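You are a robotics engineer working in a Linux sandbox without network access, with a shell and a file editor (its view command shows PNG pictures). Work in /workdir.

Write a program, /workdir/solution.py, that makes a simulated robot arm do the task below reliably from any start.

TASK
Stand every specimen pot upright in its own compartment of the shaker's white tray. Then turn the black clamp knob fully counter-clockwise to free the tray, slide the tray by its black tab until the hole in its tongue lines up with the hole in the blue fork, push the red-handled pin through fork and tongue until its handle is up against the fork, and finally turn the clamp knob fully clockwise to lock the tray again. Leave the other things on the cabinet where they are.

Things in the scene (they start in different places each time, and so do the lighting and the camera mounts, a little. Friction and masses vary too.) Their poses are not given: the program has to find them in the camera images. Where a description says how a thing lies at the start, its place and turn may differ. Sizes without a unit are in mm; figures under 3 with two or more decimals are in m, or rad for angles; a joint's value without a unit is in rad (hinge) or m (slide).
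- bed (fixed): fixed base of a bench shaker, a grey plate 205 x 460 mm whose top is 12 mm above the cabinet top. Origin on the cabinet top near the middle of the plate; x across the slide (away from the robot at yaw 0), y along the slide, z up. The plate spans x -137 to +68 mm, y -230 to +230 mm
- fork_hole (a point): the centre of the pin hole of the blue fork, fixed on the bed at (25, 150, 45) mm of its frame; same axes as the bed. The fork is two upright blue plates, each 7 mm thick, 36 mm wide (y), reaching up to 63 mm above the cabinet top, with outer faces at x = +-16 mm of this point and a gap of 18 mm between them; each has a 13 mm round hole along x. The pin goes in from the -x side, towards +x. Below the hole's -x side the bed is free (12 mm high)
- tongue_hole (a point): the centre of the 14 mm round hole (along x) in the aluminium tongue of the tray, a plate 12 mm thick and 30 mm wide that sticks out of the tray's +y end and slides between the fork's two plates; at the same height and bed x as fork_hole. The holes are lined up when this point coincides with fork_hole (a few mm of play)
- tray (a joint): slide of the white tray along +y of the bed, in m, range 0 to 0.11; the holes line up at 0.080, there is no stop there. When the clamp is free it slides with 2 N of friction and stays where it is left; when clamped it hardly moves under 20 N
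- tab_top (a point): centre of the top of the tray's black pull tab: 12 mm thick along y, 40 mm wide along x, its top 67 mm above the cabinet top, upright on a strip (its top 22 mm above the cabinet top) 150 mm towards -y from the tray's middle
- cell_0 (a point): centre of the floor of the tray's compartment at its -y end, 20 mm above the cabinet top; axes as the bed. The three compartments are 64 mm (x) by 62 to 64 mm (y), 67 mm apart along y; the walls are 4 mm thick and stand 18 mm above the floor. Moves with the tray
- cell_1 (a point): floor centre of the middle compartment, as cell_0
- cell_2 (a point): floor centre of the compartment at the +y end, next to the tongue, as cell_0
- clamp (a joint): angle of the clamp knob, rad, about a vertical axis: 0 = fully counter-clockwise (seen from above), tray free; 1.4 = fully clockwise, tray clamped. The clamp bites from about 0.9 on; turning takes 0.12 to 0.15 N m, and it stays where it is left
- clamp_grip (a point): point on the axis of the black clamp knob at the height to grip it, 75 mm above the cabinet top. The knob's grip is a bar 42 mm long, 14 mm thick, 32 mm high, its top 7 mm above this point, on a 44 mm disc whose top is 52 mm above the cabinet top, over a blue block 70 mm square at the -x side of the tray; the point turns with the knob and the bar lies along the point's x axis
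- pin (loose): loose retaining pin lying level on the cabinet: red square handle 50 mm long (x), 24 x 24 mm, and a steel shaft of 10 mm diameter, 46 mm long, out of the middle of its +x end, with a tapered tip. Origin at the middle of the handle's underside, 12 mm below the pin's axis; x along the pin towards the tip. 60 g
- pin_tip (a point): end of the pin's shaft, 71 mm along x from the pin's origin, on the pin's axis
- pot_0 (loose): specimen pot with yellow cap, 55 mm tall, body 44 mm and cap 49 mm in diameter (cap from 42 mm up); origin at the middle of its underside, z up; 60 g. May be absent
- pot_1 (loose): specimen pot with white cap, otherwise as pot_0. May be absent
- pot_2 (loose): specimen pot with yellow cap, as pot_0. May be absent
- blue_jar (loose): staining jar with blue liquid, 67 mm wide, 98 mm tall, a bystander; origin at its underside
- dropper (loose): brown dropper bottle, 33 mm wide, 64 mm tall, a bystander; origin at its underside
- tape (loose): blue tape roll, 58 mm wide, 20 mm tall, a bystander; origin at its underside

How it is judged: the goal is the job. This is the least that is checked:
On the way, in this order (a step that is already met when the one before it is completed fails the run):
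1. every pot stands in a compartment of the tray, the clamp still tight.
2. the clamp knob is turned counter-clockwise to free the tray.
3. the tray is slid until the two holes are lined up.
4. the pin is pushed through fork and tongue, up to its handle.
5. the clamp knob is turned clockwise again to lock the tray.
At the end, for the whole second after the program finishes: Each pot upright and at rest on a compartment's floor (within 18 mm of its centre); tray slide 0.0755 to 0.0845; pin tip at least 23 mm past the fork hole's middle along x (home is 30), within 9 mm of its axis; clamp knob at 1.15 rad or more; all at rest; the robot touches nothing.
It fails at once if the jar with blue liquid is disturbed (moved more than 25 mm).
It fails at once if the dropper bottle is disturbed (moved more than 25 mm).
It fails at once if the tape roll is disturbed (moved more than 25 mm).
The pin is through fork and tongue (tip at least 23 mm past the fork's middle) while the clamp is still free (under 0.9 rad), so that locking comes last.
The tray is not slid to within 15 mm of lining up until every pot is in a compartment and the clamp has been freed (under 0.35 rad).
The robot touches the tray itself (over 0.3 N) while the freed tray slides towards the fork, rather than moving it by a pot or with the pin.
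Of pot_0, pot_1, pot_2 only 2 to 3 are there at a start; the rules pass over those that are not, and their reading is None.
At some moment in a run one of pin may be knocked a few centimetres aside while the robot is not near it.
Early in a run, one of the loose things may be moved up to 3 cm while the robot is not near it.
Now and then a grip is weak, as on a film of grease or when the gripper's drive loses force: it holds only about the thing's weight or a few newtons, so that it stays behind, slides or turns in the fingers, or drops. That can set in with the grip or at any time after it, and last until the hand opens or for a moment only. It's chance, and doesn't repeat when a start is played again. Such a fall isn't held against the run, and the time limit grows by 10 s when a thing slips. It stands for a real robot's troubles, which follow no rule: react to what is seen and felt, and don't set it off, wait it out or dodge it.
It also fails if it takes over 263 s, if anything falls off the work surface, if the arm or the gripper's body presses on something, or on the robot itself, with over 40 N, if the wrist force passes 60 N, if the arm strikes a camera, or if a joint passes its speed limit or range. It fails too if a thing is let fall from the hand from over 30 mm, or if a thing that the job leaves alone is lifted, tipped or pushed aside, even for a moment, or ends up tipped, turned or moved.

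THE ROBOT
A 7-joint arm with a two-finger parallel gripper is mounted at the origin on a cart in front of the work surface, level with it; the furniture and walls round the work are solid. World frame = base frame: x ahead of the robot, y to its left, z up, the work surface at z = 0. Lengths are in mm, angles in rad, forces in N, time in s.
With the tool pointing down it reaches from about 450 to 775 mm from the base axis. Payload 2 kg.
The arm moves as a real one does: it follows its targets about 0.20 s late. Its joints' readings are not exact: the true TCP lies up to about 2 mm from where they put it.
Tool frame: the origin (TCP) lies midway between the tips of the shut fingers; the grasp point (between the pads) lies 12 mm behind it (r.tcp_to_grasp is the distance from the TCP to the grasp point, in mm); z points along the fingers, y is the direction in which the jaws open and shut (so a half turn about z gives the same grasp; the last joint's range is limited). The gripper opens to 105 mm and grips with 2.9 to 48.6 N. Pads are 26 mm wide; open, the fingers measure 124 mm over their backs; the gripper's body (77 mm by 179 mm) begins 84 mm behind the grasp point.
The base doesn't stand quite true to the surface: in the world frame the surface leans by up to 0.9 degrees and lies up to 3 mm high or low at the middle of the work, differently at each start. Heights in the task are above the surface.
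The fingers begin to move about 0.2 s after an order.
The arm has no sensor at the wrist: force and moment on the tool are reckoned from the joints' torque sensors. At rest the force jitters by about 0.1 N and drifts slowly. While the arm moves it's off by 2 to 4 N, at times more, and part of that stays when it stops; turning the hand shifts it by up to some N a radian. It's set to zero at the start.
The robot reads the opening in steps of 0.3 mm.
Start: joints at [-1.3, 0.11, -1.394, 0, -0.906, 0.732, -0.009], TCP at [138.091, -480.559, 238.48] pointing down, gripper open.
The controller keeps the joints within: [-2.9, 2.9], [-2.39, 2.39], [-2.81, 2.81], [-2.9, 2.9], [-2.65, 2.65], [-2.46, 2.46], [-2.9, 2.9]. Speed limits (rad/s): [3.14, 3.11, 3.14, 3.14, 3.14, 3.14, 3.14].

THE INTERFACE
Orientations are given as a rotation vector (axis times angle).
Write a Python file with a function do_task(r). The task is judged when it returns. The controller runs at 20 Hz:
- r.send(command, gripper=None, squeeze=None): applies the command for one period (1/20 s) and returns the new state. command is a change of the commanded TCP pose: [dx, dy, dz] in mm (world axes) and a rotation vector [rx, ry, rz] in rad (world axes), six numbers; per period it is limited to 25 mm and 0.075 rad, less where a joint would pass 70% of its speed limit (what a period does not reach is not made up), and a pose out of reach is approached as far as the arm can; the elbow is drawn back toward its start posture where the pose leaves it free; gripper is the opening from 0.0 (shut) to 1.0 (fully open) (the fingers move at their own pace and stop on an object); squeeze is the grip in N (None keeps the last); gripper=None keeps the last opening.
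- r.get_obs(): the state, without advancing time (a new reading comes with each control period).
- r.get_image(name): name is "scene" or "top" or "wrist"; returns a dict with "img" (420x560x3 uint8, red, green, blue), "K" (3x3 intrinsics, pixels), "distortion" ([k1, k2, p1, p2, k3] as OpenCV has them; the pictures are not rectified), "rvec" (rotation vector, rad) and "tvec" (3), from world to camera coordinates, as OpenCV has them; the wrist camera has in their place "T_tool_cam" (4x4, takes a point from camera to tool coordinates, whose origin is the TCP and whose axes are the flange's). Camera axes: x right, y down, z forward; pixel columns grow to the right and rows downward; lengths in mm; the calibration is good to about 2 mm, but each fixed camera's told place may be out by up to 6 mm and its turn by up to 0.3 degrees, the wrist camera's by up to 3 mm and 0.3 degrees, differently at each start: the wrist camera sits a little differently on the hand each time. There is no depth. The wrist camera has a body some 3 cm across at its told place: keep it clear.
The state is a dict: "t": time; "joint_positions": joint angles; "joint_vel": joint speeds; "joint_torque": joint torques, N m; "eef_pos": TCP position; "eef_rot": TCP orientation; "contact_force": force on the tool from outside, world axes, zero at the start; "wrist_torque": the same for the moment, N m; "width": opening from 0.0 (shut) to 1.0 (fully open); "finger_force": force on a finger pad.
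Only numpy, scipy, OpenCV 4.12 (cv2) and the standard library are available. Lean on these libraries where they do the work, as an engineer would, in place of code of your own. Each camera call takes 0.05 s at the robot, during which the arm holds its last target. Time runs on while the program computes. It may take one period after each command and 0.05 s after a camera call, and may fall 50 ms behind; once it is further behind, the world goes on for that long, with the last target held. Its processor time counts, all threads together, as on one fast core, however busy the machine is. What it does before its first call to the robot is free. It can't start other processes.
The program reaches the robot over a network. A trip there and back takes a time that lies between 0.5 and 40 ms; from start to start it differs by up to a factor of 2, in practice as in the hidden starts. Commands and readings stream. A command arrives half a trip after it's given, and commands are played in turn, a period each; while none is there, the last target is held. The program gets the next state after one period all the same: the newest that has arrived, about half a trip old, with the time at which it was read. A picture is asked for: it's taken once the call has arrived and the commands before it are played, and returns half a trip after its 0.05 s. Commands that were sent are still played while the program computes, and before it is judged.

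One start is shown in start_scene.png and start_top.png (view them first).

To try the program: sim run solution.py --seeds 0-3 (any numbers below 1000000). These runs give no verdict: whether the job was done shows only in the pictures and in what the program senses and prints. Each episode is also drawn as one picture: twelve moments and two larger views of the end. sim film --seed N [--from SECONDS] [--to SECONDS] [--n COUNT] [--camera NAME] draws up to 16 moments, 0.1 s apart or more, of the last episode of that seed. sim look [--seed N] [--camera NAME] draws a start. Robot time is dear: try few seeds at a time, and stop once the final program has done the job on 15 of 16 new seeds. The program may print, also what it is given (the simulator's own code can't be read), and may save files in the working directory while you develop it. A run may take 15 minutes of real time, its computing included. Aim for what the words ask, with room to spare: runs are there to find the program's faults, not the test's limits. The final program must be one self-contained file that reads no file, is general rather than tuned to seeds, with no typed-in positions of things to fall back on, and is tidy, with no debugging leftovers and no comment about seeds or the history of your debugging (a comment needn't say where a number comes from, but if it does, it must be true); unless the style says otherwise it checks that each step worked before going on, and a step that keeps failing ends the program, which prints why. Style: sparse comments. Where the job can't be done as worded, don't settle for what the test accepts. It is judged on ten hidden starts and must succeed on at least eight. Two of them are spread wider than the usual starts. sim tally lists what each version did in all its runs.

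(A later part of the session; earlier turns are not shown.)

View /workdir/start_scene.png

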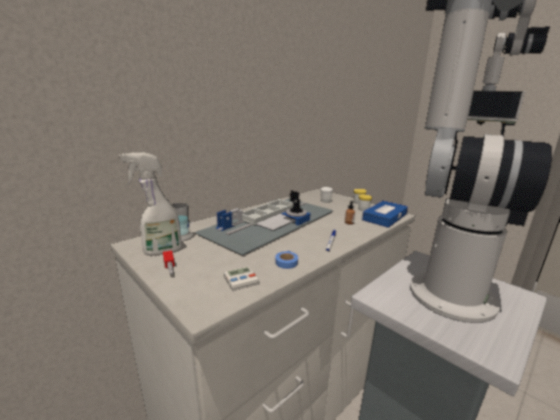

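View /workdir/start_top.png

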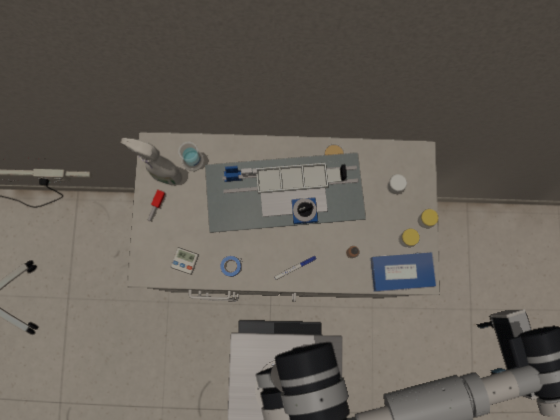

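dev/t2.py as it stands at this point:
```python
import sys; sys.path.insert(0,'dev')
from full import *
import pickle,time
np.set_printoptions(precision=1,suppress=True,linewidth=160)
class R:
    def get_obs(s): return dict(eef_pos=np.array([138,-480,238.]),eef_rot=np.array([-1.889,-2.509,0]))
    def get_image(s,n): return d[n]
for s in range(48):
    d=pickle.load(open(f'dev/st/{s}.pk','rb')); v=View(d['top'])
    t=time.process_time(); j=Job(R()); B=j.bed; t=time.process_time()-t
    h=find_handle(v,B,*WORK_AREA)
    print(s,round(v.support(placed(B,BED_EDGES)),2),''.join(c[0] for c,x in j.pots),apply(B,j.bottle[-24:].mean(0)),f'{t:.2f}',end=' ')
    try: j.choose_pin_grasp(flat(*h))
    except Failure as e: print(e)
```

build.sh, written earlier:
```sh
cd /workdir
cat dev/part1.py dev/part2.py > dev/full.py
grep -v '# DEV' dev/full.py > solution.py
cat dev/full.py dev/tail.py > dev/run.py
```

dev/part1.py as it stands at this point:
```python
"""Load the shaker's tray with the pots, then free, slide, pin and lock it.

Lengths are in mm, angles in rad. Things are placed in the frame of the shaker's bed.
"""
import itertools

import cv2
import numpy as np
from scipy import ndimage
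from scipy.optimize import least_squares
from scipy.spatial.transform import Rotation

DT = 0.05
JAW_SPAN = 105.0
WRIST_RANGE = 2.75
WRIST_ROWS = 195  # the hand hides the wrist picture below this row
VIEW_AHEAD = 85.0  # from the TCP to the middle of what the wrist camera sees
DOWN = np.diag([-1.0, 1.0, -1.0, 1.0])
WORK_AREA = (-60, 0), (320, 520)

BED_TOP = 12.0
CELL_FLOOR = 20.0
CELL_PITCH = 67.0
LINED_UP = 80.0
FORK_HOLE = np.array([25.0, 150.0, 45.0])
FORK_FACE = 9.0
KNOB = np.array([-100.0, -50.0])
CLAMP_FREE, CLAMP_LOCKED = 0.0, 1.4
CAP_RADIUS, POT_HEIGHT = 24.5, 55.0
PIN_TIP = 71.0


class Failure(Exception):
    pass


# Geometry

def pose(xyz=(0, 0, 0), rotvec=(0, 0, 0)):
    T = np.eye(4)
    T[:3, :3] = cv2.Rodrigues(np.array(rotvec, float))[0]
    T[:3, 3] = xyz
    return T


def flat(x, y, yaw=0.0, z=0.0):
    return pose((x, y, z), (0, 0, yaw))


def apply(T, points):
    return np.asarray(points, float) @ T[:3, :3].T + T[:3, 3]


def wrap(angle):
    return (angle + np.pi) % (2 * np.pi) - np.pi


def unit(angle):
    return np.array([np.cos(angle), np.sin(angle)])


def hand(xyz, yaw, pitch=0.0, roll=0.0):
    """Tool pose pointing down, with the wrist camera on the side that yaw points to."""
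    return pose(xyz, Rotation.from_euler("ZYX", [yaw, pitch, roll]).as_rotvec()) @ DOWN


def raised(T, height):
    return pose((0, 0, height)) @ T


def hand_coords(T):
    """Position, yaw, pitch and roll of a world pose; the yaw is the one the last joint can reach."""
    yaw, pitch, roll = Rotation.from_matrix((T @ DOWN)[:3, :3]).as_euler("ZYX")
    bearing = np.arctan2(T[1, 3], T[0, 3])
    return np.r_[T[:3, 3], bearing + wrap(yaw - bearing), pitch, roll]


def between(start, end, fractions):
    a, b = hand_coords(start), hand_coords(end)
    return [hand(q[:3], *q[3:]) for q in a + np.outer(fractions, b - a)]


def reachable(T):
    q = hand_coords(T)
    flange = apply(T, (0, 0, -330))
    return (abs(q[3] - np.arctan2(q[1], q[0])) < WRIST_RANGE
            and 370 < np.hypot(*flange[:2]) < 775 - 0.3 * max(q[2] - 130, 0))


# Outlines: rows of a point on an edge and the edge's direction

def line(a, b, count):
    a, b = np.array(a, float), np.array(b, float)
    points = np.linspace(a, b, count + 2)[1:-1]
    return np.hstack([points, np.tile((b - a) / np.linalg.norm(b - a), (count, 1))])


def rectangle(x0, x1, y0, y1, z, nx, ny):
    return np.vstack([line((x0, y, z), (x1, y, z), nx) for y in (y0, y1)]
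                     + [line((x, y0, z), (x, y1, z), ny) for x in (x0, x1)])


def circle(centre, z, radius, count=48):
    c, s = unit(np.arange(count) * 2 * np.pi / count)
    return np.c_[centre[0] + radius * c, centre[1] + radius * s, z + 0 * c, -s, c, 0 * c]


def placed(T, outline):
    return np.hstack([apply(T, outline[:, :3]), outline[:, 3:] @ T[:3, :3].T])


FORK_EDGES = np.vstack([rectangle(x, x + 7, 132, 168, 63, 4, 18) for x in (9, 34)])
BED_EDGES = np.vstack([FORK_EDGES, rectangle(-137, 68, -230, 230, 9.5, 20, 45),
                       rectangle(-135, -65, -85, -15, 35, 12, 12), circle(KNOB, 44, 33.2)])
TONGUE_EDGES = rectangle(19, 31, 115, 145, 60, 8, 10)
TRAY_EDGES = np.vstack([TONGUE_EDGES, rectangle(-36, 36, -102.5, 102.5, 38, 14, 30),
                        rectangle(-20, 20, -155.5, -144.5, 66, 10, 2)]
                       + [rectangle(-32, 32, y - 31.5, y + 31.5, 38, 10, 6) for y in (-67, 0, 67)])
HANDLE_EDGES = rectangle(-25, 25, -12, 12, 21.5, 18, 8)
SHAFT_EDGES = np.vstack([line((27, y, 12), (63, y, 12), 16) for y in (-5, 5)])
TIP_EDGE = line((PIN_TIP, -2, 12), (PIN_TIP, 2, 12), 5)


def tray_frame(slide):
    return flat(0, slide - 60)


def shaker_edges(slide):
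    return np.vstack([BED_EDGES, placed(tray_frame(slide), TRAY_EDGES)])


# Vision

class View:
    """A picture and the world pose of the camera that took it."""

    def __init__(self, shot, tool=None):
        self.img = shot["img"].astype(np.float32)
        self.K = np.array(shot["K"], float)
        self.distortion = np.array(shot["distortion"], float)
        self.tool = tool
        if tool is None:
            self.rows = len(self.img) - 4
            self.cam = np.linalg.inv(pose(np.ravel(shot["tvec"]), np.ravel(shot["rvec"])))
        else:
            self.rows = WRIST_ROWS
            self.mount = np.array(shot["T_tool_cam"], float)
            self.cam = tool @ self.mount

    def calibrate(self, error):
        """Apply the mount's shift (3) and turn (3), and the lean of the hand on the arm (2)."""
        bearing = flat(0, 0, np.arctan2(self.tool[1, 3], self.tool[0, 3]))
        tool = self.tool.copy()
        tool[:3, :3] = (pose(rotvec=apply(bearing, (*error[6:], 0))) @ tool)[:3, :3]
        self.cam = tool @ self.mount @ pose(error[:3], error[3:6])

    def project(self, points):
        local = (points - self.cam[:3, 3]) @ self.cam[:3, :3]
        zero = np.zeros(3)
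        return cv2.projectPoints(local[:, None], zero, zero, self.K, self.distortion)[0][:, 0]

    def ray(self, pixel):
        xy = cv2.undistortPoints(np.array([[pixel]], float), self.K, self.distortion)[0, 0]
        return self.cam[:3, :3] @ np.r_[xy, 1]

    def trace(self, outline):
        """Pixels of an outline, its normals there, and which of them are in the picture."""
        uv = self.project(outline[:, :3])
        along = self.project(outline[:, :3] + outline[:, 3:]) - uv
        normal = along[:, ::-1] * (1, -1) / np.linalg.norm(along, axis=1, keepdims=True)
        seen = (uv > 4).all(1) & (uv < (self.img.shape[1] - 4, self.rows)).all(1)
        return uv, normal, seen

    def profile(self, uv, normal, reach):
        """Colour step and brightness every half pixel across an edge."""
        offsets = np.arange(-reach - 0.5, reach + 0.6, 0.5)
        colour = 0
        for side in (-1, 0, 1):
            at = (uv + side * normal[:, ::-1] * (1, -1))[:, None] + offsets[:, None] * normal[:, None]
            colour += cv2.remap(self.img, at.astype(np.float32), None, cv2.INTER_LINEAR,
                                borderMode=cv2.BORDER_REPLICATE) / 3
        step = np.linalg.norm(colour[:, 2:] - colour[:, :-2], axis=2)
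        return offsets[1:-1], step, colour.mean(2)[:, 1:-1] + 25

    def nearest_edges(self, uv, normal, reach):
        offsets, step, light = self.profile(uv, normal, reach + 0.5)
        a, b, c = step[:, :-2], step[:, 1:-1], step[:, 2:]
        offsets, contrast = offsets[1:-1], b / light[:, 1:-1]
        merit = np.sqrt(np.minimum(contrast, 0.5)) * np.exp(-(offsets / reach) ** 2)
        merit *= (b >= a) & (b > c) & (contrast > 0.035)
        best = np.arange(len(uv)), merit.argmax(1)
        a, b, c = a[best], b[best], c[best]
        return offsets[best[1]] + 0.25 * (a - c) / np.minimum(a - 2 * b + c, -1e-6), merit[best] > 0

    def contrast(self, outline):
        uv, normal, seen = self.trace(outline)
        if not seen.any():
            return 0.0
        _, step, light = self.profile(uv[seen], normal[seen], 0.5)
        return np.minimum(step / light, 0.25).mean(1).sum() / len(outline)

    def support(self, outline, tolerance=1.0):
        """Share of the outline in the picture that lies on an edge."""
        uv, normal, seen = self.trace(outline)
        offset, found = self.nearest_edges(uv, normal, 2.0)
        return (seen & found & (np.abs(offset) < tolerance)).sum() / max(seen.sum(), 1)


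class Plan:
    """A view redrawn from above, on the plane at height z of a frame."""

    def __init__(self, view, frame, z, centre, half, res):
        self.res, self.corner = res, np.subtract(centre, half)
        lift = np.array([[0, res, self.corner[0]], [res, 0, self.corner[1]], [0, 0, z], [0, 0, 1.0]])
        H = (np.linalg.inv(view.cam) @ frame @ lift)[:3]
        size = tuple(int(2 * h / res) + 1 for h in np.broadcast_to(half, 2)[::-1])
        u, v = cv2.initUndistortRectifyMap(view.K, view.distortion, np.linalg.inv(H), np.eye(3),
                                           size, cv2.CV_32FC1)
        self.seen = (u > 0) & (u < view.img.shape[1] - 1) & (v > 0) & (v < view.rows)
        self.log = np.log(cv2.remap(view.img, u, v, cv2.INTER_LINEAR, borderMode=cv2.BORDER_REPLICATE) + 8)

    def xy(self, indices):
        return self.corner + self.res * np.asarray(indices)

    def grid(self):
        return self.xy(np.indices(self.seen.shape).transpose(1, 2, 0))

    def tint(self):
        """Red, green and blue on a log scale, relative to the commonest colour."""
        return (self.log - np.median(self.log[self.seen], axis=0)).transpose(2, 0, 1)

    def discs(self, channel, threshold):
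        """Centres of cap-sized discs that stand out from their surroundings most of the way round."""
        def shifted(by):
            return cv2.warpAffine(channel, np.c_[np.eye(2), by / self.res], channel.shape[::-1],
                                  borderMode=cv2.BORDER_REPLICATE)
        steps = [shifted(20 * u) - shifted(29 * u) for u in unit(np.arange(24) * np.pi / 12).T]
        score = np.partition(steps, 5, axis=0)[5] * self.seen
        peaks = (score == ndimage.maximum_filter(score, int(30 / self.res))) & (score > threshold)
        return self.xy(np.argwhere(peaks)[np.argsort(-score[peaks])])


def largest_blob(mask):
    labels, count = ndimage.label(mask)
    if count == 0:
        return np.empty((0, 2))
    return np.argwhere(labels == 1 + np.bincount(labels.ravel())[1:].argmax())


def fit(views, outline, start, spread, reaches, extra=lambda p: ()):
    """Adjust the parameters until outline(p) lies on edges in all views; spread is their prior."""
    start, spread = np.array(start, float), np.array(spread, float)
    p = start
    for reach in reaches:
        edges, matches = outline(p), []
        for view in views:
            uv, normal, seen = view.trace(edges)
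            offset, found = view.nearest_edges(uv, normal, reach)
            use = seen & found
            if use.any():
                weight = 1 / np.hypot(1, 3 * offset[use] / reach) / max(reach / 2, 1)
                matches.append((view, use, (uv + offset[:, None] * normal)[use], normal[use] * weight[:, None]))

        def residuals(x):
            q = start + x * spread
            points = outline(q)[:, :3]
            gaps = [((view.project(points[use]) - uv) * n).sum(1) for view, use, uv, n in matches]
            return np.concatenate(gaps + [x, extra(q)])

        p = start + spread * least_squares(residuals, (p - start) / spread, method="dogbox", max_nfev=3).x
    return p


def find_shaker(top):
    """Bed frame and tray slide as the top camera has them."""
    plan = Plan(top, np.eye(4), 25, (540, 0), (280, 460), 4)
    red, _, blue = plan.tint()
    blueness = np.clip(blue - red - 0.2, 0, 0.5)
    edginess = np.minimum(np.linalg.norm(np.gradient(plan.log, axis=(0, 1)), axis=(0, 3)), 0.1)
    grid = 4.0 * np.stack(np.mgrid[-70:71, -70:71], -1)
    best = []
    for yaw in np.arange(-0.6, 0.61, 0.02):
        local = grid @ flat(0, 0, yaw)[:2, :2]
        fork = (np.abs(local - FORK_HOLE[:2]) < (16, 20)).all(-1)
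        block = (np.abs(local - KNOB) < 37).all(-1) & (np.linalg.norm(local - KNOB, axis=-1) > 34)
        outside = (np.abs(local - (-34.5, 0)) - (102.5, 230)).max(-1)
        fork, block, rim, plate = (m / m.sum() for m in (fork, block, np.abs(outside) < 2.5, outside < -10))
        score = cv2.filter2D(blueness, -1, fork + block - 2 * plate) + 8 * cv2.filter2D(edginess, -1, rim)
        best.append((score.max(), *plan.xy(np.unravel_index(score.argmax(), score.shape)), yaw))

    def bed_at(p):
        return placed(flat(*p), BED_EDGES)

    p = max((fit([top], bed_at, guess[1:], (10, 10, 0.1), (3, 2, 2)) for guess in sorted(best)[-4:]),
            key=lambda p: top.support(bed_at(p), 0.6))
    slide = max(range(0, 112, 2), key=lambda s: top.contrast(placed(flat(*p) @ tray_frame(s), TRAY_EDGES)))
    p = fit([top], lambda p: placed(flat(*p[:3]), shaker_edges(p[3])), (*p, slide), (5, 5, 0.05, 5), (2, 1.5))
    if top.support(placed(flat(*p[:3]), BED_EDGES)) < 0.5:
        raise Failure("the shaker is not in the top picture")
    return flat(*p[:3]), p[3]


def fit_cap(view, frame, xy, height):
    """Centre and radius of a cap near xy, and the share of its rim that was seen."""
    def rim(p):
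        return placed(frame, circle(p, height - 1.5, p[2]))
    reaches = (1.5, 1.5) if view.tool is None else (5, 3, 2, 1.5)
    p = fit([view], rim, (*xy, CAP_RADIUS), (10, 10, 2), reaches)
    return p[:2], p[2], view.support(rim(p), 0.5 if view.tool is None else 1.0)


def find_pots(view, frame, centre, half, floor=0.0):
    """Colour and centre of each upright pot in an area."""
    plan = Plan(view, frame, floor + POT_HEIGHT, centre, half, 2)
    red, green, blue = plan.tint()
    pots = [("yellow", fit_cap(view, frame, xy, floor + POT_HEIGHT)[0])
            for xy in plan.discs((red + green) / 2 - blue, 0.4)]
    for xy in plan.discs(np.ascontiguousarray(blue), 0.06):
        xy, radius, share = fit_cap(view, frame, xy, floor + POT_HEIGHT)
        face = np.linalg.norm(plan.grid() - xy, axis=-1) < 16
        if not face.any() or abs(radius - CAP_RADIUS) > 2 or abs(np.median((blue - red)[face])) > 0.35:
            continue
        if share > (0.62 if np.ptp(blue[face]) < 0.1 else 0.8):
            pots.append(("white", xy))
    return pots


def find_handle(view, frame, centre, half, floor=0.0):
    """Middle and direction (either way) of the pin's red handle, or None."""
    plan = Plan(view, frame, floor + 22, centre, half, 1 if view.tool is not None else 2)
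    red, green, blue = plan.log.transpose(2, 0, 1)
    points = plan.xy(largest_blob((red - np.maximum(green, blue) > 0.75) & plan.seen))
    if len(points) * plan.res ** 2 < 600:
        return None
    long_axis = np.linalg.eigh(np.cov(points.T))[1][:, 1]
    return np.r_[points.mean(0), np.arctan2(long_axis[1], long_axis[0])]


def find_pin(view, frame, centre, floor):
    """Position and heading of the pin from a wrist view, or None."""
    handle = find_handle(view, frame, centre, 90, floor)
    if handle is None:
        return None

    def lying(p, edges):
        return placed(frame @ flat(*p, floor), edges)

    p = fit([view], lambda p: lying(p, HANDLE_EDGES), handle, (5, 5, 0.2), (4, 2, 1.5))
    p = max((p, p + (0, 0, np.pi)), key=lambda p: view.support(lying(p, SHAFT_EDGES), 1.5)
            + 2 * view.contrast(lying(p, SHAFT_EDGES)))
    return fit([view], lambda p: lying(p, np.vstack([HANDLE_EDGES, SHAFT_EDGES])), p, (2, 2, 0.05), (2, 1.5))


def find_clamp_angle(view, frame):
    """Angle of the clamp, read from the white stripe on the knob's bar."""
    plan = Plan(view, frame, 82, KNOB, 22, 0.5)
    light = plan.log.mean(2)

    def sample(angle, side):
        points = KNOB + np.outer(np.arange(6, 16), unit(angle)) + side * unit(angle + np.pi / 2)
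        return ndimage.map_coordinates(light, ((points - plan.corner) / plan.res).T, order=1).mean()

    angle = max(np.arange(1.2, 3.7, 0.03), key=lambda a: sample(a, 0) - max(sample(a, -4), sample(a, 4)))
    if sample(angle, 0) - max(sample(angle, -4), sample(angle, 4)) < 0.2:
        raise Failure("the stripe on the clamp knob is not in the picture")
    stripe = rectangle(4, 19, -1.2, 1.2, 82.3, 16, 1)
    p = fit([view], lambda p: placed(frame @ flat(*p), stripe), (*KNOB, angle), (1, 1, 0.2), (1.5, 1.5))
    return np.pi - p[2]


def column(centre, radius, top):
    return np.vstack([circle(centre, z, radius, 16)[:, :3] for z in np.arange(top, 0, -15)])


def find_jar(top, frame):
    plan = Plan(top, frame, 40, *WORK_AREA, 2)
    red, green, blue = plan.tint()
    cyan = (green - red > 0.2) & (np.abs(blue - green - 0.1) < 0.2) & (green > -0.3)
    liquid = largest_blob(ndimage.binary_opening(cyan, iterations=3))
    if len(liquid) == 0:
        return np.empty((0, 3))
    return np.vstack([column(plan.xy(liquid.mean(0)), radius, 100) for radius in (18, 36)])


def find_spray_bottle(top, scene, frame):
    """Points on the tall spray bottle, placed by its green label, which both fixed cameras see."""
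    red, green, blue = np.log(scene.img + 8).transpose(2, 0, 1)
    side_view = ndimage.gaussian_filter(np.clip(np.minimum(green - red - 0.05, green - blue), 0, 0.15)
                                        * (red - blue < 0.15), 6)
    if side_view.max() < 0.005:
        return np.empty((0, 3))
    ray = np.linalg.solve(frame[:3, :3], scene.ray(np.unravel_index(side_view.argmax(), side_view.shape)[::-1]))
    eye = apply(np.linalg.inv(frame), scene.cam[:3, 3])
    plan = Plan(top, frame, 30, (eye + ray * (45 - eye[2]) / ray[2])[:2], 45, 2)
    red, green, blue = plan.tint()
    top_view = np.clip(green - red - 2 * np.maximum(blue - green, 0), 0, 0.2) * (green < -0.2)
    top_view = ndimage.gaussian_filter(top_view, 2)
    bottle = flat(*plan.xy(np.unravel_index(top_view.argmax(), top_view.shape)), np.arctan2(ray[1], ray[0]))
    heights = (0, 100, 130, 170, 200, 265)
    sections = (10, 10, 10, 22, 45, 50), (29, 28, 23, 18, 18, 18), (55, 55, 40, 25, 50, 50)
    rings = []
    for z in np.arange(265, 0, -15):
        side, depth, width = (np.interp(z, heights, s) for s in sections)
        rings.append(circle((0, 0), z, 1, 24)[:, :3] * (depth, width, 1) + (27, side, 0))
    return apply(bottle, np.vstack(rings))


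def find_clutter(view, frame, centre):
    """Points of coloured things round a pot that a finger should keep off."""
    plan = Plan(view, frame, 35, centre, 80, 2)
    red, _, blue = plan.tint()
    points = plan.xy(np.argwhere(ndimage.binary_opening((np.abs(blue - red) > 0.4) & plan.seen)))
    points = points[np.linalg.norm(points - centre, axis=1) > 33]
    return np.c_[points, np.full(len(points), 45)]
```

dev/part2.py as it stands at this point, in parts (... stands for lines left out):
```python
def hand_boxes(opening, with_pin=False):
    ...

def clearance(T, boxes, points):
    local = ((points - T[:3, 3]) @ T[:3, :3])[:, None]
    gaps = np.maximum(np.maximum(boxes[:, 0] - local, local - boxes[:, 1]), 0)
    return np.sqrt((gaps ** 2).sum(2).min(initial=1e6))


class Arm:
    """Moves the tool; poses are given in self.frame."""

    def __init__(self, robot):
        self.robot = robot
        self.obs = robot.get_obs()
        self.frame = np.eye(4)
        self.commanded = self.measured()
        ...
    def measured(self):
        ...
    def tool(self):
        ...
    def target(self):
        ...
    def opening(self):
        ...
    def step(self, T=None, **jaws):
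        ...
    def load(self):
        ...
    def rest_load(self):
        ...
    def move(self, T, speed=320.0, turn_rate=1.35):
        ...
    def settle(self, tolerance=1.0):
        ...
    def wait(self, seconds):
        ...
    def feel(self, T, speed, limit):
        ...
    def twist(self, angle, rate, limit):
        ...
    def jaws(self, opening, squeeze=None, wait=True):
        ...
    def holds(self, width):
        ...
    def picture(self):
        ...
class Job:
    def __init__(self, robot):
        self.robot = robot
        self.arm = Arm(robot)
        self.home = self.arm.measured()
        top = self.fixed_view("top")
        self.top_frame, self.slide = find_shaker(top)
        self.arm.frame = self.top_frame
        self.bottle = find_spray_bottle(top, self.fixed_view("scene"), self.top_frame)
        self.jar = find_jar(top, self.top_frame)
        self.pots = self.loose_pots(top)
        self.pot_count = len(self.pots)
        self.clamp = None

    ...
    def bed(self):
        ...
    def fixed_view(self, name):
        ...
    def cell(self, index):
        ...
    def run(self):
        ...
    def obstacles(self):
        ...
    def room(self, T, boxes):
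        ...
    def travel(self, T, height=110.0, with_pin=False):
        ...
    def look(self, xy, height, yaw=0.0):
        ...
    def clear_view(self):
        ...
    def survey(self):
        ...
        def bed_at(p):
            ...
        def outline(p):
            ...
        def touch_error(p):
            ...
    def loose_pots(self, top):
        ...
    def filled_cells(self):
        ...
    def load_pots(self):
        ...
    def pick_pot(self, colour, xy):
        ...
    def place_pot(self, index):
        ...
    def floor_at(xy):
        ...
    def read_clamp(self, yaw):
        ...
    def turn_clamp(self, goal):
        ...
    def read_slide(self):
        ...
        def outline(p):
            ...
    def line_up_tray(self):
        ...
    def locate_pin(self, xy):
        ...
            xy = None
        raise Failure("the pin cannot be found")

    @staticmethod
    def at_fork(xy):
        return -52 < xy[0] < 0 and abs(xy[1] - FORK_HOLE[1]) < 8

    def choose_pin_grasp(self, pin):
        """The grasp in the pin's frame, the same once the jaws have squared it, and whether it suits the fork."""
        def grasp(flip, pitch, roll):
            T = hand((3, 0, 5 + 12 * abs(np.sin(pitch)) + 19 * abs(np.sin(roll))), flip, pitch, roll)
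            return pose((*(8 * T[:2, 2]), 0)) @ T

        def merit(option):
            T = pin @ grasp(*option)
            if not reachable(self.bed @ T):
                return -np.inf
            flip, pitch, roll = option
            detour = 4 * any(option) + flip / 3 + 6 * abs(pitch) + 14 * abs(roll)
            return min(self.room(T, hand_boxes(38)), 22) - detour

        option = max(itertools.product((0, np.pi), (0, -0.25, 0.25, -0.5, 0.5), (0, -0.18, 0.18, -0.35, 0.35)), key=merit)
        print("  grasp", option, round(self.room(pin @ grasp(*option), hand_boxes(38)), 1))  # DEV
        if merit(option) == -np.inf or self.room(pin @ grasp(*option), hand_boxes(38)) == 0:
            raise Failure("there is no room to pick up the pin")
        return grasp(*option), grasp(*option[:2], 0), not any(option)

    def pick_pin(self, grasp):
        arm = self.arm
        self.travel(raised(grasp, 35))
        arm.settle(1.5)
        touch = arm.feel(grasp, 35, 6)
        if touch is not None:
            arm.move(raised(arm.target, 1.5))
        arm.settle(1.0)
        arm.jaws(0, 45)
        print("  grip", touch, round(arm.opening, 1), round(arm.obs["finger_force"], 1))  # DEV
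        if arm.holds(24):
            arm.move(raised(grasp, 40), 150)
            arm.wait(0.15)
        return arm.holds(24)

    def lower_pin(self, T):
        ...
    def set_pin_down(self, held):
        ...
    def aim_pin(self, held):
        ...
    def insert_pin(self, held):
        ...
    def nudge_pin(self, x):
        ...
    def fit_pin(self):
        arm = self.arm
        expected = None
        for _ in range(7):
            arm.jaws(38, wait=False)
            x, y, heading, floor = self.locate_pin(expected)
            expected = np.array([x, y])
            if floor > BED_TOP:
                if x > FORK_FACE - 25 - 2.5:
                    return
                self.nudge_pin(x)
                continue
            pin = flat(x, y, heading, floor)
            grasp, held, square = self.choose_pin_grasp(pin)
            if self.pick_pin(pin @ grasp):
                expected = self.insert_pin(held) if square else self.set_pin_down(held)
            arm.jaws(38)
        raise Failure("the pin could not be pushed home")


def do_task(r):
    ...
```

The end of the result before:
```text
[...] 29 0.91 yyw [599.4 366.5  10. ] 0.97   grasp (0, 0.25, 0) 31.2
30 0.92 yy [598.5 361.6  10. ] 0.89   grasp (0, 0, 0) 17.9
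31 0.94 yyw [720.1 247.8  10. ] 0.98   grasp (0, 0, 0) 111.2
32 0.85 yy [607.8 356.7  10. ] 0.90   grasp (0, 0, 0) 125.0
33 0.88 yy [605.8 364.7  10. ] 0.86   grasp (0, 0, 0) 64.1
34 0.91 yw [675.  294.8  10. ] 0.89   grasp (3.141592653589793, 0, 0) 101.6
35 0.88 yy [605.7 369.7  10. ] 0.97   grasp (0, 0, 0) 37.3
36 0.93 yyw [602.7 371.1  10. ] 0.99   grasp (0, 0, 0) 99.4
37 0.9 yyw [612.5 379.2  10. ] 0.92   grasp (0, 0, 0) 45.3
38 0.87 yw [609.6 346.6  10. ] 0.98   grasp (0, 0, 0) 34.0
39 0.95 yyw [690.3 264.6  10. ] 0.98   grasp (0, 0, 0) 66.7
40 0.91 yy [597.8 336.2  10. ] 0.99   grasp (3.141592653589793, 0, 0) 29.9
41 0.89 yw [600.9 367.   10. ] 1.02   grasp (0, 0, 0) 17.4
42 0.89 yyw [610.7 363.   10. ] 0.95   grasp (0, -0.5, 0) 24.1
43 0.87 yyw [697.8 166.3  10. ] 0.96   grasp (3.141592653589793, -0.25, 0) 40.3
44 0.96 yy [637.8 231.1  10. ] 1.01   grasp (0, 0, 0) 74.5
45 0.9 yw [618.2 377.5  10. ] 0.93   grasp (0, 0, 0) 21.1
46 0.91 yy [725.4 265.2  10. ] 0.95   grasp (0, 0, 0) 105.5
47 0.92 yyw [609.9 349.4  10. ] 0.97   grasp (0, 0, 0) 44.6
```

```bash
cd /workdir; python3 - <<'E'
s=open('dev/part1.py').read()
a=s.index('def find_spray_bottle'); b=s.index('    heights = (0, 100')
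s=s[:a]+'''def find_spray_bottle(top, scene, frame, jar):
    """Points on the tall spray bottle, placed by its green label, which both fixed cameras see."""
    plan = Plan(top, frame, 30, *WORK_AREA, 2)
    red, green, blue = plan.tint()
    from_above = np.clip(green - red - 2 * np.maximum(blue - green, 0), 0, 0.2) * (green < -0.2) * (blue > red)
    red, green, blue = Plan(scene, frame, 30, *WORK_AREA, 2).log.transpose(2, 0, 1)
    from_side = np.clip(green - np.maximum(red, blue), 0, 0.15) * (red - blue < 0.15)
    score = ndimage.gaussian_filter(from_above, 3) * np.sqrt(ndimage.gaussian_filter(from_side, 20))
    if len(jar):
        score *= np.linalg.norm(plan.grid() - jar[:, :2].mean(0), axis=-1) > 50
    print("label", round(score.max() * 1000, 2), round(np.sort((score * (np.linalg.norm(plan.grid() - plan.xy(np.unravel_index(score.argmax(), score.shape)), axis=-1) > 60)).ravel())[-1] * 1000, 2), end=" ")  # DEV
    if score.max() < 0.001:
        return np.empty((0, 3))
    label = plan.xy(np.unravel_index(score.argmax(), score.shape))
    away = label - apply(np.linalg.inv(frame), scene.cam[:3, 3])[:2]
    bottle = flat(*label, np.arctan2(away[1], away[0]))
'''+s[b:]
open('dev/part1.py','w').write(s)
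s=open('dev/part2.py').read()
s=s.replace('''        self.bottle = find_spray_bottle(top, self.fixed_view("scene"), self.top_frame)
        self.jar = find_jar(top, self.top_frame)
''','''        self.jar = find_jar(top, self.top_frame)
        self.bottle = find_spray_bottle(top, self.fixed_view("scene"), self.top_frame, self.jar)
''')
a=s.index('    def choose_pin_grasp'); b=s.index('    def pick_pin')
s=s[:a]+'''    def choose_pin_grasp(self, pin):
        """The plainest grasp with room for the hand: reversed, skewed or leaning only if need be."""
        best, best_merit = None, -np.inf
        for grasp in PIN_GRASPS:
            if 20 - grasp.detour <= best_merit:
                break
            T = pin @ grasp.approach
            room = self.room(T, hand_boxes(grasp.opening)) if reachable(self.bed @ T) else 0
            if room > 0 and grasp.skew:
                room = min(room, clearance(T @ np.linalg.inv(grasp.held), PIN_BOX, self.obstacles()))
            if room > 0 and min(room, 20) - grasp.detour > best_merit:
                best, best_merit = grasp, min(room, 20) - grasp.detour
        if best is None:
            raise Failure("there is no room to pick up the pin")
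        print("  pin grasp", best.dev, round(best_merit + best.detour, 1))  # DEV
        return best

'''+s[b:]
s=s.replace('''class Arm:
''','''class PinGrasp:
    """Tool poses in the pin's frame: on approach, and once the jaws have squared the handle."""

    def __init__(self, flip, skew, pitch, roll):
        def tool(yaw, roll):
            T = hand((3, 0, 5 + 12 * abs(np.sin(pitch)) + 19 * abs(np.sin(roll))), yaw, pitch, roll)
            return pose((*(8 * T[:2, 2]), 0)) @ T

        self.approach, self.held = tool(flip + skew, roll), tool(flip, 0)
        self.skew = skew
        self.dev = (flip, skew, pitch, roll)  # DEV
        self.opening = 38 + 30 * abs(skew)
        self.suits_fork = not (flip or skew or pitch or roll)
        self.detour = 4 * (not self.suits_fork) + flip / 6 + 5 * abs(skew) + 5 * abs(pitch) + 14 * abs(roll)


PIN_GRASPS = sorted((PinGrasp(flip, skew, pitch, roll)
                     for flip in (0, np.pi) for pitch in (0, -0.25, 0.25, -0.5, 0.5, -0.75, 0.75)
                     for skew, roll in ((0, 0), (-0.35, 0), (0.35, 0), (-0.7, 0), (0.7, 0),
                                        (0, -0.18), (0, 0.18), (0, -0.35), (0, 0.35))), key=lambda g: g.detour)
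PIN_BOX = np.array([((-25, -12, 0), (PIN_TIP, 12, 24))])


class Arm:
''')
s=s.replace('''            pin = flat(x, y, heading, floor)
            grasp, held, square = self.choose_pin_grasp(pin)
            if self.pick_pin(pin @ grasp):
                expected = self.insert_pin(held) if square else self.set_pin_down(held)
''','''            pin = flat(x, y, heading, floor)
            grasp = self.choose_pin_grasp(pin)
            arm.jaws(grasp.opening, wait=False)
            if self.pick_pin(pin @ grasp.approach):
                expected = self.insert_pin(grasp.held) if grasp.suits_fork else self.set_pin_down(grasp.held)
''')
open('dev/part2.py','w').write(s)
E
sh dev/build.sh; python3 dev/t2.py
```

```text
label 9.38 0.71 0 0.89 yyw [611.7 345.   10. ] 1.05   pin grasp (0, 0, 0, 0) 20.0
label 6.99 0.27 1 0.89 yw [601.1 372.3  10. ] 0.95   pin grasp (3.141592653589793, 0, 0, 0) 20.0
label 6.94 0.14 2 0.86 yyw [612.1 347.   10. ] 0.94   pin grasp (0, 0, 0, 0) 20.0
label 9.63 0.65 3 0.92 yw [605.2 340.1  10. ] 0.98   pin grasp (0, 0, 0, 0) 20.0
label 0.03 0.02 4 0.87 yw [nan nan nan] 0.92   pin grasp (0, 0, 0, 0) 20.0
label 0.01 0.0 5 0.89 yw [nan nan nan] 0.95   pin grasp (0, 0, 0, 0) 20.0
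label 0.0 0.0 6 0.9 yyw [nan nan nan] 0.91   pin grasp (0, 0, 0, 0) 20.0
label 1.66 0.02 7 0.9 yyw [608.5 344.9  10. ] 0.97   pin grasp (0, -0.35, 0.25, 0) 20.0
label 0.01 0.0 8 0.94 yw [nan nan nan] 0.97   pin grasp (0, 0, 0, 0) 20.0
label 0.93 0.02 9 0.91 yy [nan nan nan] 0.90   pin grasp (0, 0, 0, 0) 20.0
label 4.49 0.34 10 0.89 yyw [607.1 346.2  10. ] 0.97   pin grasp (0, 0, 0, 0) 15.8
label 10.46 0.16 11 0.93 yw [596.3 362.3  10. ] 1.03   pin grasp (0, 0, 0, 0) 20.0
label 2.77 0.0 12 0.93 yy [605.2 364.9  10. ] 0.99   pin grasp (0, 0, 0, 0) 20.0
label 7.34 0.77 13 0.88 yyw [610.8 345.5  10. ] 0.98   pin grasp (0, 0, 0, 0) 20.0
label 8.49 0.27 14 0.93 yw [601.9 372.1  10. ] 0.98   pin grasp (0, 0, 0, 0) 20.0
label 0.33 0.16 15 0.9 yw [nan nan nan] 0.94   pin grasp (0, 0, 0, 0) 20.0
label 0.02 0.0 16 0.91 yyw [nan nan nan] 0.96   pin grasp (0, 0, 0, 0) 20.0
label 0.06 0.0 17 0.91 yyw [nan nan nan] 1.03   pin grasp (0, 0, 0, 0) 20.0
label 8.23 0.67 18 0.91 yyw [607.2 350.7  10. ] 1.05   pin grasp (3.141592653589793, 0, 0, 0) 20.0
label 2.09 0.15 19 0.89 yw [607.7 350.9  10. ] 0.99   pin grasp (3.141592653589793, 0, 0, 0) 20.0
label 8.1 0.77 20 0.9 yy [603.3 359.4  10. ] 1.07   pin grasp (0, 0, 0, 0) 20.0
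label 0.0 0.0 21 0.84 yyw [nan nan nan] 1.00   pin grasp (0, 0, 0, 0) 20.0
label 0.02 0.01 22 0.9 yyw [nan nan nan] 0.96   pin grasp (3.141592653589793, 0, 0, 0) 20.0
label 6.06 0.11 23 0.9 yw [608. 340.  10.] 1.04   pin grasp (0, 0, 0, 0) 20.0
label 0.03 0.01 24 0.95 yyw [nan nan nan] 0.99   pin grasp (0, 0, 0, -0.18) 20.0
label 5.76 0.16 25 0.95 yyw [597.9 363.3  10. ] 1.09   pin grasp (0, 0, 0.75, -0.18) 5.1
label 3.61 0.36 26 0.91 yy [599.5 344.6  10. ] 0.99   pin grasp (0, 0, 0.5, 0) 20.0
label 2.59 0.0 27 0.9 yyw [608.  360.6  10. ] 0.99   pin grasp (0, 0.35, 0.25, 0) 20.0
label 6.69 0.24 28 0.91 yyw [604.3 352.   10. ] 0.99   pin grasp (0, 0, 0, 0) 20.0
label 5.02 0.03 29 0.91 yyw [599.5 344.6  10. ] 1.02   pin grasp (0, 0, 0, 0) 16.3
label 6.51 0.08 30 0.92 yy [597.1 362.5  10. ] 0.99   pin grasp (0, 0, 0, 0) 16.7
label 1.36 0.0 31 0.94 yyw [614.2 348.3  10. ] 1.03   pin grasp (0, 0, 0, 0) 20.0
label 0.23 0.21 32 0.85 yy [nan nan nan] 0.98   pin grasp (0, 0, 0, 0) 20.0
label 3.75 0.13 33 0.88 yy [605.9 364.9  10. ] 0.96   pin grasp (0, 0, 0, 0) 20.0
label 0.0 0.0 34 0.91 yw [nan nan nan] 0.99   pin grasp (3.141592653589793, 0, 0, 0) 20.0
label 0.0 0.0 35 0.88 yy [nan nan nan] 1.00   pin grasp (0, 0, 0, 0) 20.0
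label 0.0 0.0 36 0.93 yyw [nan nan nan] 0.97   pin grasp (0, 0, 0, 0) 20.0
label 0.01 0.0 37 0.9 yyw [nan nan nan] 0.98   pin grasp (0, 0, 0, 0) 20.0
label 0.22 0.13 38 0.87 yw [nan nan nan] 0.96   pin grasp (0, 0, 0, 0) 20.0
label 0.0 0.0 39 0.95 yyw [nan nan nan] 0.99   pin grasp (0, 0, 0, 0) 20.0
label 3.0 0.01 40 0.91 yy [596.8 334.6  10. ] 0.94   pin grasp (3.141592653589793, 0, 0, 0) 20.0
label 7.81 0.46 41 0.89 yw [600.9 346.2  10. ] 1.01   pin grasp (0, 0, 0, 0) 16.3
label 1.73 0.75 42 0.89 yyw [607.  131.3  10. ] 0.96   pin grasp (0, 0, 0, 0) 20.0
label 0.0 0.0 43 0.87 yyw [nan nan nan] 0.89   pin grasp (0, -0.35, 0, 0) 20.0
label 4.61 0.01 44 0.96 yy [609.6 342.5  10. ] 0.93   pin grasp (0, 0, 0.5, 0) 20.0
label 9.06 0.3 45 0.9 yw [613.4 340.9  10. ] 0.91   pin grasp (0, 0, -0.5, 0) 20.0
label 0.0 0.0 46 0.91 yy [nan nan nan] 0.93   pin grasp (0, 0, 0, 0) 20.0
label 6.77 0.04 47 0.92 yyw [609.9 349.7  10. ] 0.91   pin grasp (0, 0, 0, 0) 20.0
/workdir/dev/t2.py:12: RuntimeWarning: Mean of empty slice.
  print(s,round(v.support(placed(B,BED_EDGES)),2),''.join(c[0] for c,x in j.pots),apply(B,j.bottle[-24:].mean(0)),f'{t:.2f}',end=' ')
numpy/_core/_methods.py:136: RuntimeWarning: invalid value encountered in divide
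  ret = um.true_divide(
```

```bash
cd /workdir; cat > dev/t4.py <<'E'
import sys; sys.path.insert(0,'dev')
from full import *
import pickle
out=[]
for s in (0,4,6,11,21,24,34,43):
    d=pickle.load(open(f'dev/st/{s}.pk','rb')); row=[]
    for n in ('top','scene'):
        p=Plan(View(d[n]),np.eye(4),30,(560,230),(200,250),2)
        loc=p.log-cv2.blur(p.log,(31,31)); r,g,b=loc.transpose(2,0,1)
        row.append((np.exp(p.log)-8)[...,::-1]); row.append(np.dstack([(g-b)*600,(g-r)*900,(g-b)*0]))
        i=np.unravel_index((g-r)[95:130,175:220].argmax(),(35,45)); print(s,n,loc[95:130,175:220][i].round(2),p.log[95:130,175:220][i].round(2),end=' | ')
    print()
    out.append(np.hstack([x[::-1,::-1] for x in row]).clip(0,255).astype(np.uint8))
cv2.imwrite('dev/m.png',np.hstack([np.vstack(out[:4]),np.vstack(out[4:])]))
E
python3 dev/t4.py
```

View /workdir/dev/m.png

```text
0 top [-0.71 -0.48 -0.61] [4.03 4.2  3.95] | 0 scene [-0.68 -0.38 -0.51] [4.27 4.57 4.32] | 
4 top [-0.83 -0.65 -0.74] [3.94 4.09 3.87] | 4 scene [-0.81 -0.44 -0.6 ] [4.12 4.47 4.15] | 
6 top [-0.51 -0.4  -0.46] [4.08 4.14 3.99] | 6 scene [-0.86 -0.38 -0.56] [4.07 4.56 4.27] | 
11 top [-0.63 -0.41 -0.52] [3.95 4.1  3.88] | 11 scene [-1.08 -0.48 -0.71] [3.73 4.33 3.96] | 
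21 top [-0.57 -0.5  -0.54] [4.22 4.24 4.1 ] | 21 scene [-1.09 -0.59 -0.83] [3.85 4.4  4.06] | 
24 top [-0.55 -0.43 -0.48] [3.97 4.03 3.87] | 24 scene [-1.12 -0.54 -0.77] [3.78 4.39 4.04] | 
34 top [-0.44 -0.36 -0.38] [4.32 4.31 4.13] | 34 scene [-0.76 -0.48 -0.62] [4.23 4.47 4.17] | 
43 top [-0.76 -0.58 -0.67] [4.08 4.17 3.9 ] | 43 scene [-0.65 -0.39 -0.51] [4.29 4.5  4.21] |
```

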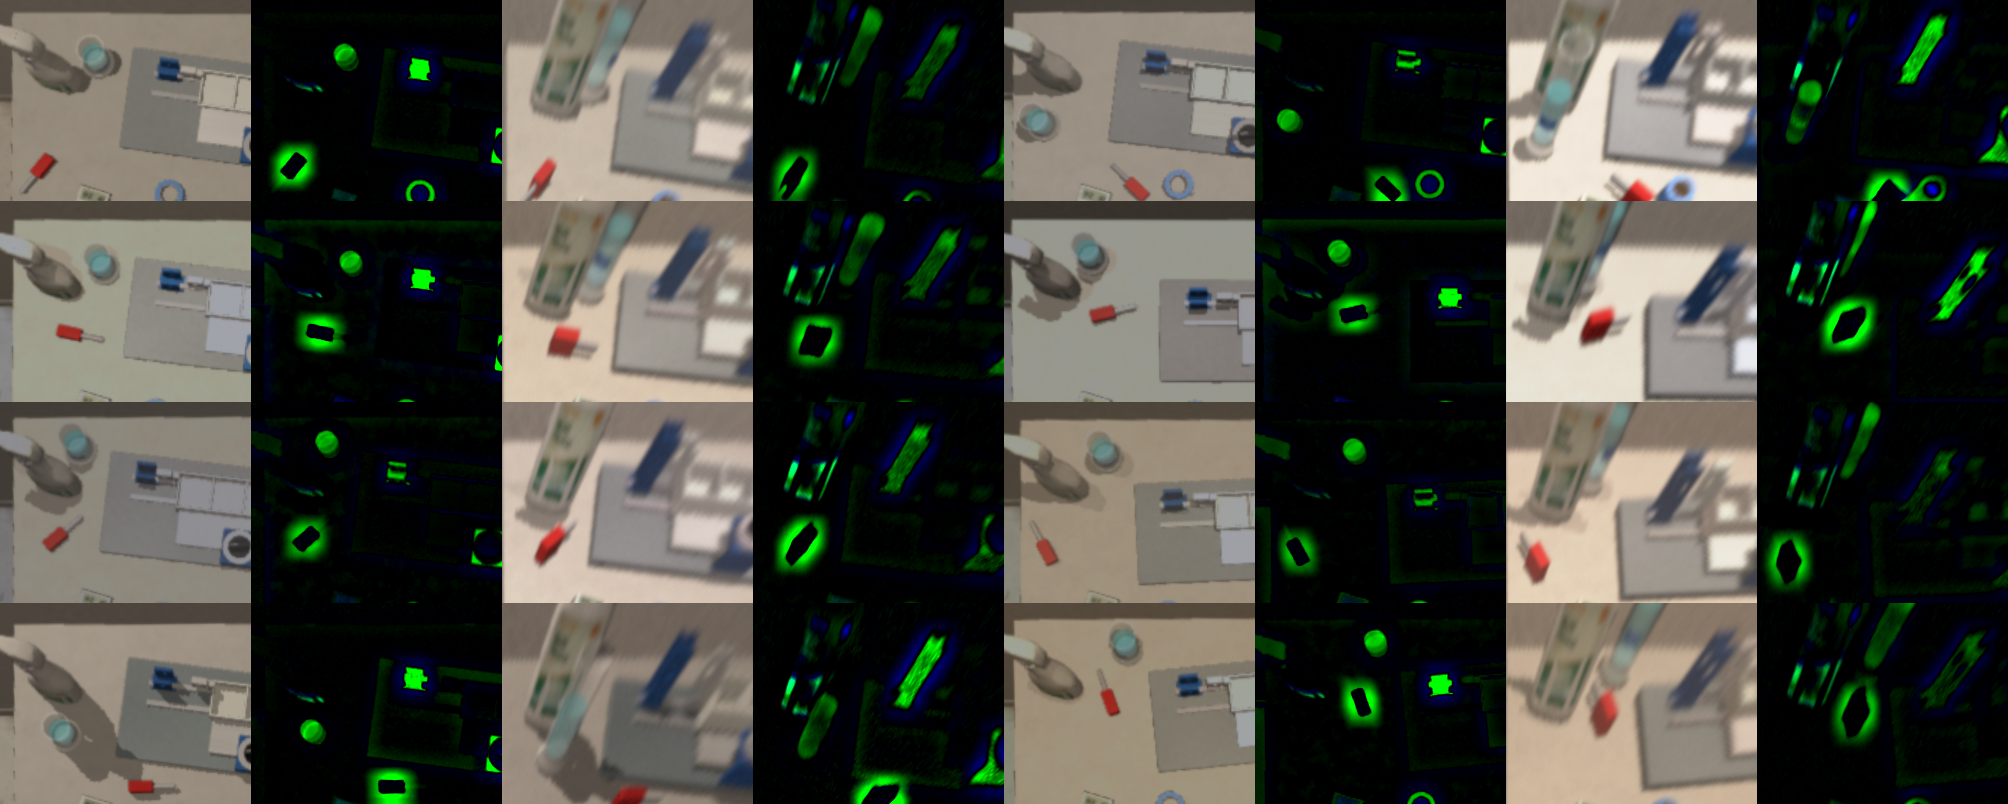

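```bash
cd /workdir; python3 - <<'E'
s=open('dev/part1.py').read()
a=s.index('def find_spray_bottle'); b=s.index('    away = label')
s=s[:a]+'''def find_spray_bottle(top, scene, frame):
    """Points on the tall spray bottle, placed by its dark green label, which both fixed cameras see."""
    def greenness(plan):
        around = np.log(cv2.medianBlur(np.round(np.exp(plan.log) - 8).astype(np.uint8), 31) + 8.0)
        red, green, blue = (plan.log - around).transpose(2, 0, 1)
        return np.clip(np.minimum(green - red, 2 * (green - blue)) - 0.02, 0, 0.15) * (green < -0.1)

    above, side = (Plan(view, frame, 30, *WORK_AREA, 2) for view in (top, scene))
    score = ndimage.gaussian_filter(greenness(above), 6) * ndimage.gaussian_filter(greenness(side), 15)
    label = above.xy(np.unravel_index(score.argmax(), score.shape))
    print("label", round(score.max() * 1e6, 1), round((score * (np.linalg.norm(above.grid() - label, axis=-1) > 60)).max() * 1e6, 1), end=" ")  # DEV
    if score.max() < 1e-6:
        return np.empty((0, 3))
'''+s[b:]
open('dev/part1.py','w').write(s)
s=open('dev/part2.py').read()
s=s.replace('self.top_frame, self.jar)','self.top_frame)')
open('dev/part2.py','w').write(s)
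E
sh dev/build.sh; python3 dev/t2.py
```

```text
label 295.1 57.9 0 0.89 yyw [614.6 365.6  10. ] 1.06   pin grasp (0, 0, 0, 0) 20.0
label 418.8 80.6 1 0.89 yw [605.1 372.4  10. ] 0.91   pin grasp (3.141592653589793, 0, 0, 0) 20.0
label 216.8 46.0 2 0.86 yyw [615.1 355.   10. ] 0.99   pin grasp (0, 0, 0, 0) 20.0
label 303.3 53.7 3 0.92 yw [606.8 356.7  10. ] 0.98   pin grasp (0, 0, 0, 0) 20.0
label 235.6 7.8 4 0.87 yw [604.8 363.   10. ] 1.01   pin grasp (0, -0.35, -0.5, 0) 20.0
label 278.9 5.6 5 0.89 yw [609.4 361.8  10. ] 0.93   pin grasp (0, 0, 0, 0) 20.0
label 193.1 6.2 6 0.9 yyw [611.2 368.4  10. ] 1.01   pin grasp (0, 0, 0, 0) 17.1
label 297.8 6.5 7 0.9 yyw [612.1 367.5  10. ] 0.95   pin grasp (0, -0.35, 0, 0) 20.0
label 258.5 1.4 8 0.94 yw [608.2 365.7  10. ] 0.95   pin grasp (0, 0, -0.25, 0) 20.0
label 476.8 8.1 9 0.91 yy [615.4 365.6  10. ] 1.02   pin grasp (0, 0.7, 0.5, 0) 15.2
label 178.4 45.1 10 0.89 yyw [609.3 368.8  10. ] 1.04   pin grasp (0, 0, 0, 0) 20.0
label 267.8 78.1 11 0.93 yw [599.4 370.3  10. ] 0.95   pin grasp (0, 0, 0, 0) 20.0
label 386.6 43.5 12 0.93 yy [609.8 370.8  10. ] 0.91   pin grasp (0, 0, 0, 0) 20.0
label 245.6 59.4 13 0.88 yyw [613.5 368.5  10. ] 1.01   pin grasp (0, 0, 0, 0) 20.0
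label 276.9 60.4 14 0.93 yw [604.1 370.3  10. ] 0.97   pin grasp (0, 0, 0, 0) 20.0
label 207.3 3.6 15 0.9 yw [607.2 370.   10. ] 0.93   pin grasp (0, 0, 0, 0) 20.0
label 370.6 5.2 16 0.91 yyw [606.8 358.6  10. ] 0.97   pin grasp (0, 0, 0, 0) 20.0
label 171.0 45.9 17 0.91 yyw [605.5 373.7  10. ] 0.95   pin grasp (0, 0, 0, 0) 20.0
label 363.1 64.2 18 0.91 yyw [609.8 373.4  10. ] 1.00   pin grasp (3.141592653589793, 0, 0, 0) 20.0
label 210.9 36.4 19 0.89 yw [611.6 369.6  10. ] 1.01   pin grasp (3.141592653589793, 0, 0, 0) 20.0
label 309.8 107.5 20 0.9 yy [605.3 361.5  10. ] 0.95   pin grasp (0, 0, 0, 0) 20.0
label 50.0 11.1 21 0.84 yyw [618.5 380.1  10. ] 0.98   pin grasp (0, 0, 0, 0) 20.0
label 244.7 1.3 22 0.9 yyw [607.8 357.5  10. ] 0.97   pin grasp (3.141592653589793, 0, 0, 0) 20.0
label 347.6 69.1 23 0.9 yw [612.2 360.4  10. ] 1.02   pin grasp (0, 0, 0, 0) 20.0
label 231.9 27.7 24 0.95 yyw [603.4 376.5  10. ] 1.02   pin grasp (0, 0, -0.25, -0.18) 19.1
label 292.3 27.2 25 0.95 yyw [599.9 363.2  10. ] 1.03   pin grasp (0, 0, 0.75, -0.18) 6.5
label 94.9 33.5 26 0.91 yy [603.6 380.1  10. ] 0.99   pin grasp (0, 0, 0.5, 0) 20.0
label 441.3 25.0 27 0.9 yyw [612.3 366.7  10. ] 0.99   pin grasp (3.141592653589793, 0, -0.25, 0) 20.0
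label 345.1 49.2 28 0.91 yyw [607.2 377.1  10. ] 0.98   pin grasp (0, 0, 0, 0) 20.0
label 328.1 97.3 29 0.91 yyw [602.5 363.1  10. ] 1.02   pin grasp (0, 0, 0.25, 0) 20.0
label 263.6 49.3 30 0.92 yy [601.  366.8  10. ] 0.95   pin grasp (0, 0, 0, 0) 20.0
label 271.1 3.1 31 0.94 yyw [618.5 375.2  10. ] 1.00   pin grasp (0, 0, 0, 0) 20.0
label 405.6 32.2 32 0.85 yy [609.6 375.7  10. ] 0.94   pin grasp (0, 0, 0, 0) 20.0
label 347.6 28.2 33 0.88 yy [608.2 368.9  10. ] 0.97   pin grasp (0, 0, 0, 0) 20.0
label 76.9 1.6 34 0.91 yw [606.4 362.4  10. ] 0.98   pin grasp (3.141592653589793, 0, 0, 0) 20.0
label 149.2 17.5 35 0.88 yy [608.4 368.5  10. ] 0.90   pin grasp (0, 0, 0, 0) 20.0
label 290.1 4.7 36 0.93 yyw [602.9 365.7  10. ] 0.96   pin grasp (0, 0, 0, 0) 20.0
label 225.8 15.4 37 0.9 yyw [612.2 367.   10. ] 1.00   pin grasp (0, 0, 0, 0) 20.0
label 254.4 1.2 38 0.87 yw [611.3 366.7  10. ] 0.94   pin grasp (0, 0, 0, 0) 20.0
label 195.1 4.8 39 0.95 yyw [611.2 363.2  10. ] 0.99   pin grasp (0, 0, 0, 0) 20.0
label 238.0 49.7 40 0.91 yy [600.2 358.   10. ] 0.96   pin grasp (3.141592653589793, 0, 0, 0) 20.0
label 323.4 76.0 41 0.89 yw [603.1 367.2  10. ] 0.97   pin grasp (0, 0, 0, 0) 18.3
label 210.1 10.6 42 0.89 yyw [612.9 366.8  10. ] 0.99   pin grasp (0, 0, -0.5, 0) 20.0
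label 208.6 2.9 43 0.87 yyw [607.8 369.2  10. ] 0.96   pin grasp (3.141592653589793, 0, -0.25, 0) 20.0
label 378.6 31.0 44 0.96 yy [612.2 368.   10. ] 0.98   pin grasp (0, 0.7, 0, 0) 20.0
label 387.2 75.7 45 0.9 yw [615.4 363.9  10. ] 1.00   pin grasp (0, 0, 0, 0) 15.2
label 328.1 2.6 46 0.91 yy [607.5 359.1  10. ] 0.96   pin grasp (0, 0, 0, 0) 19.6
label 383.5 54.3 47 0.92 yyw [612.4 372.4  10. ] 0.88   pin grasp (0, 0, 0, 0) 20.0
```

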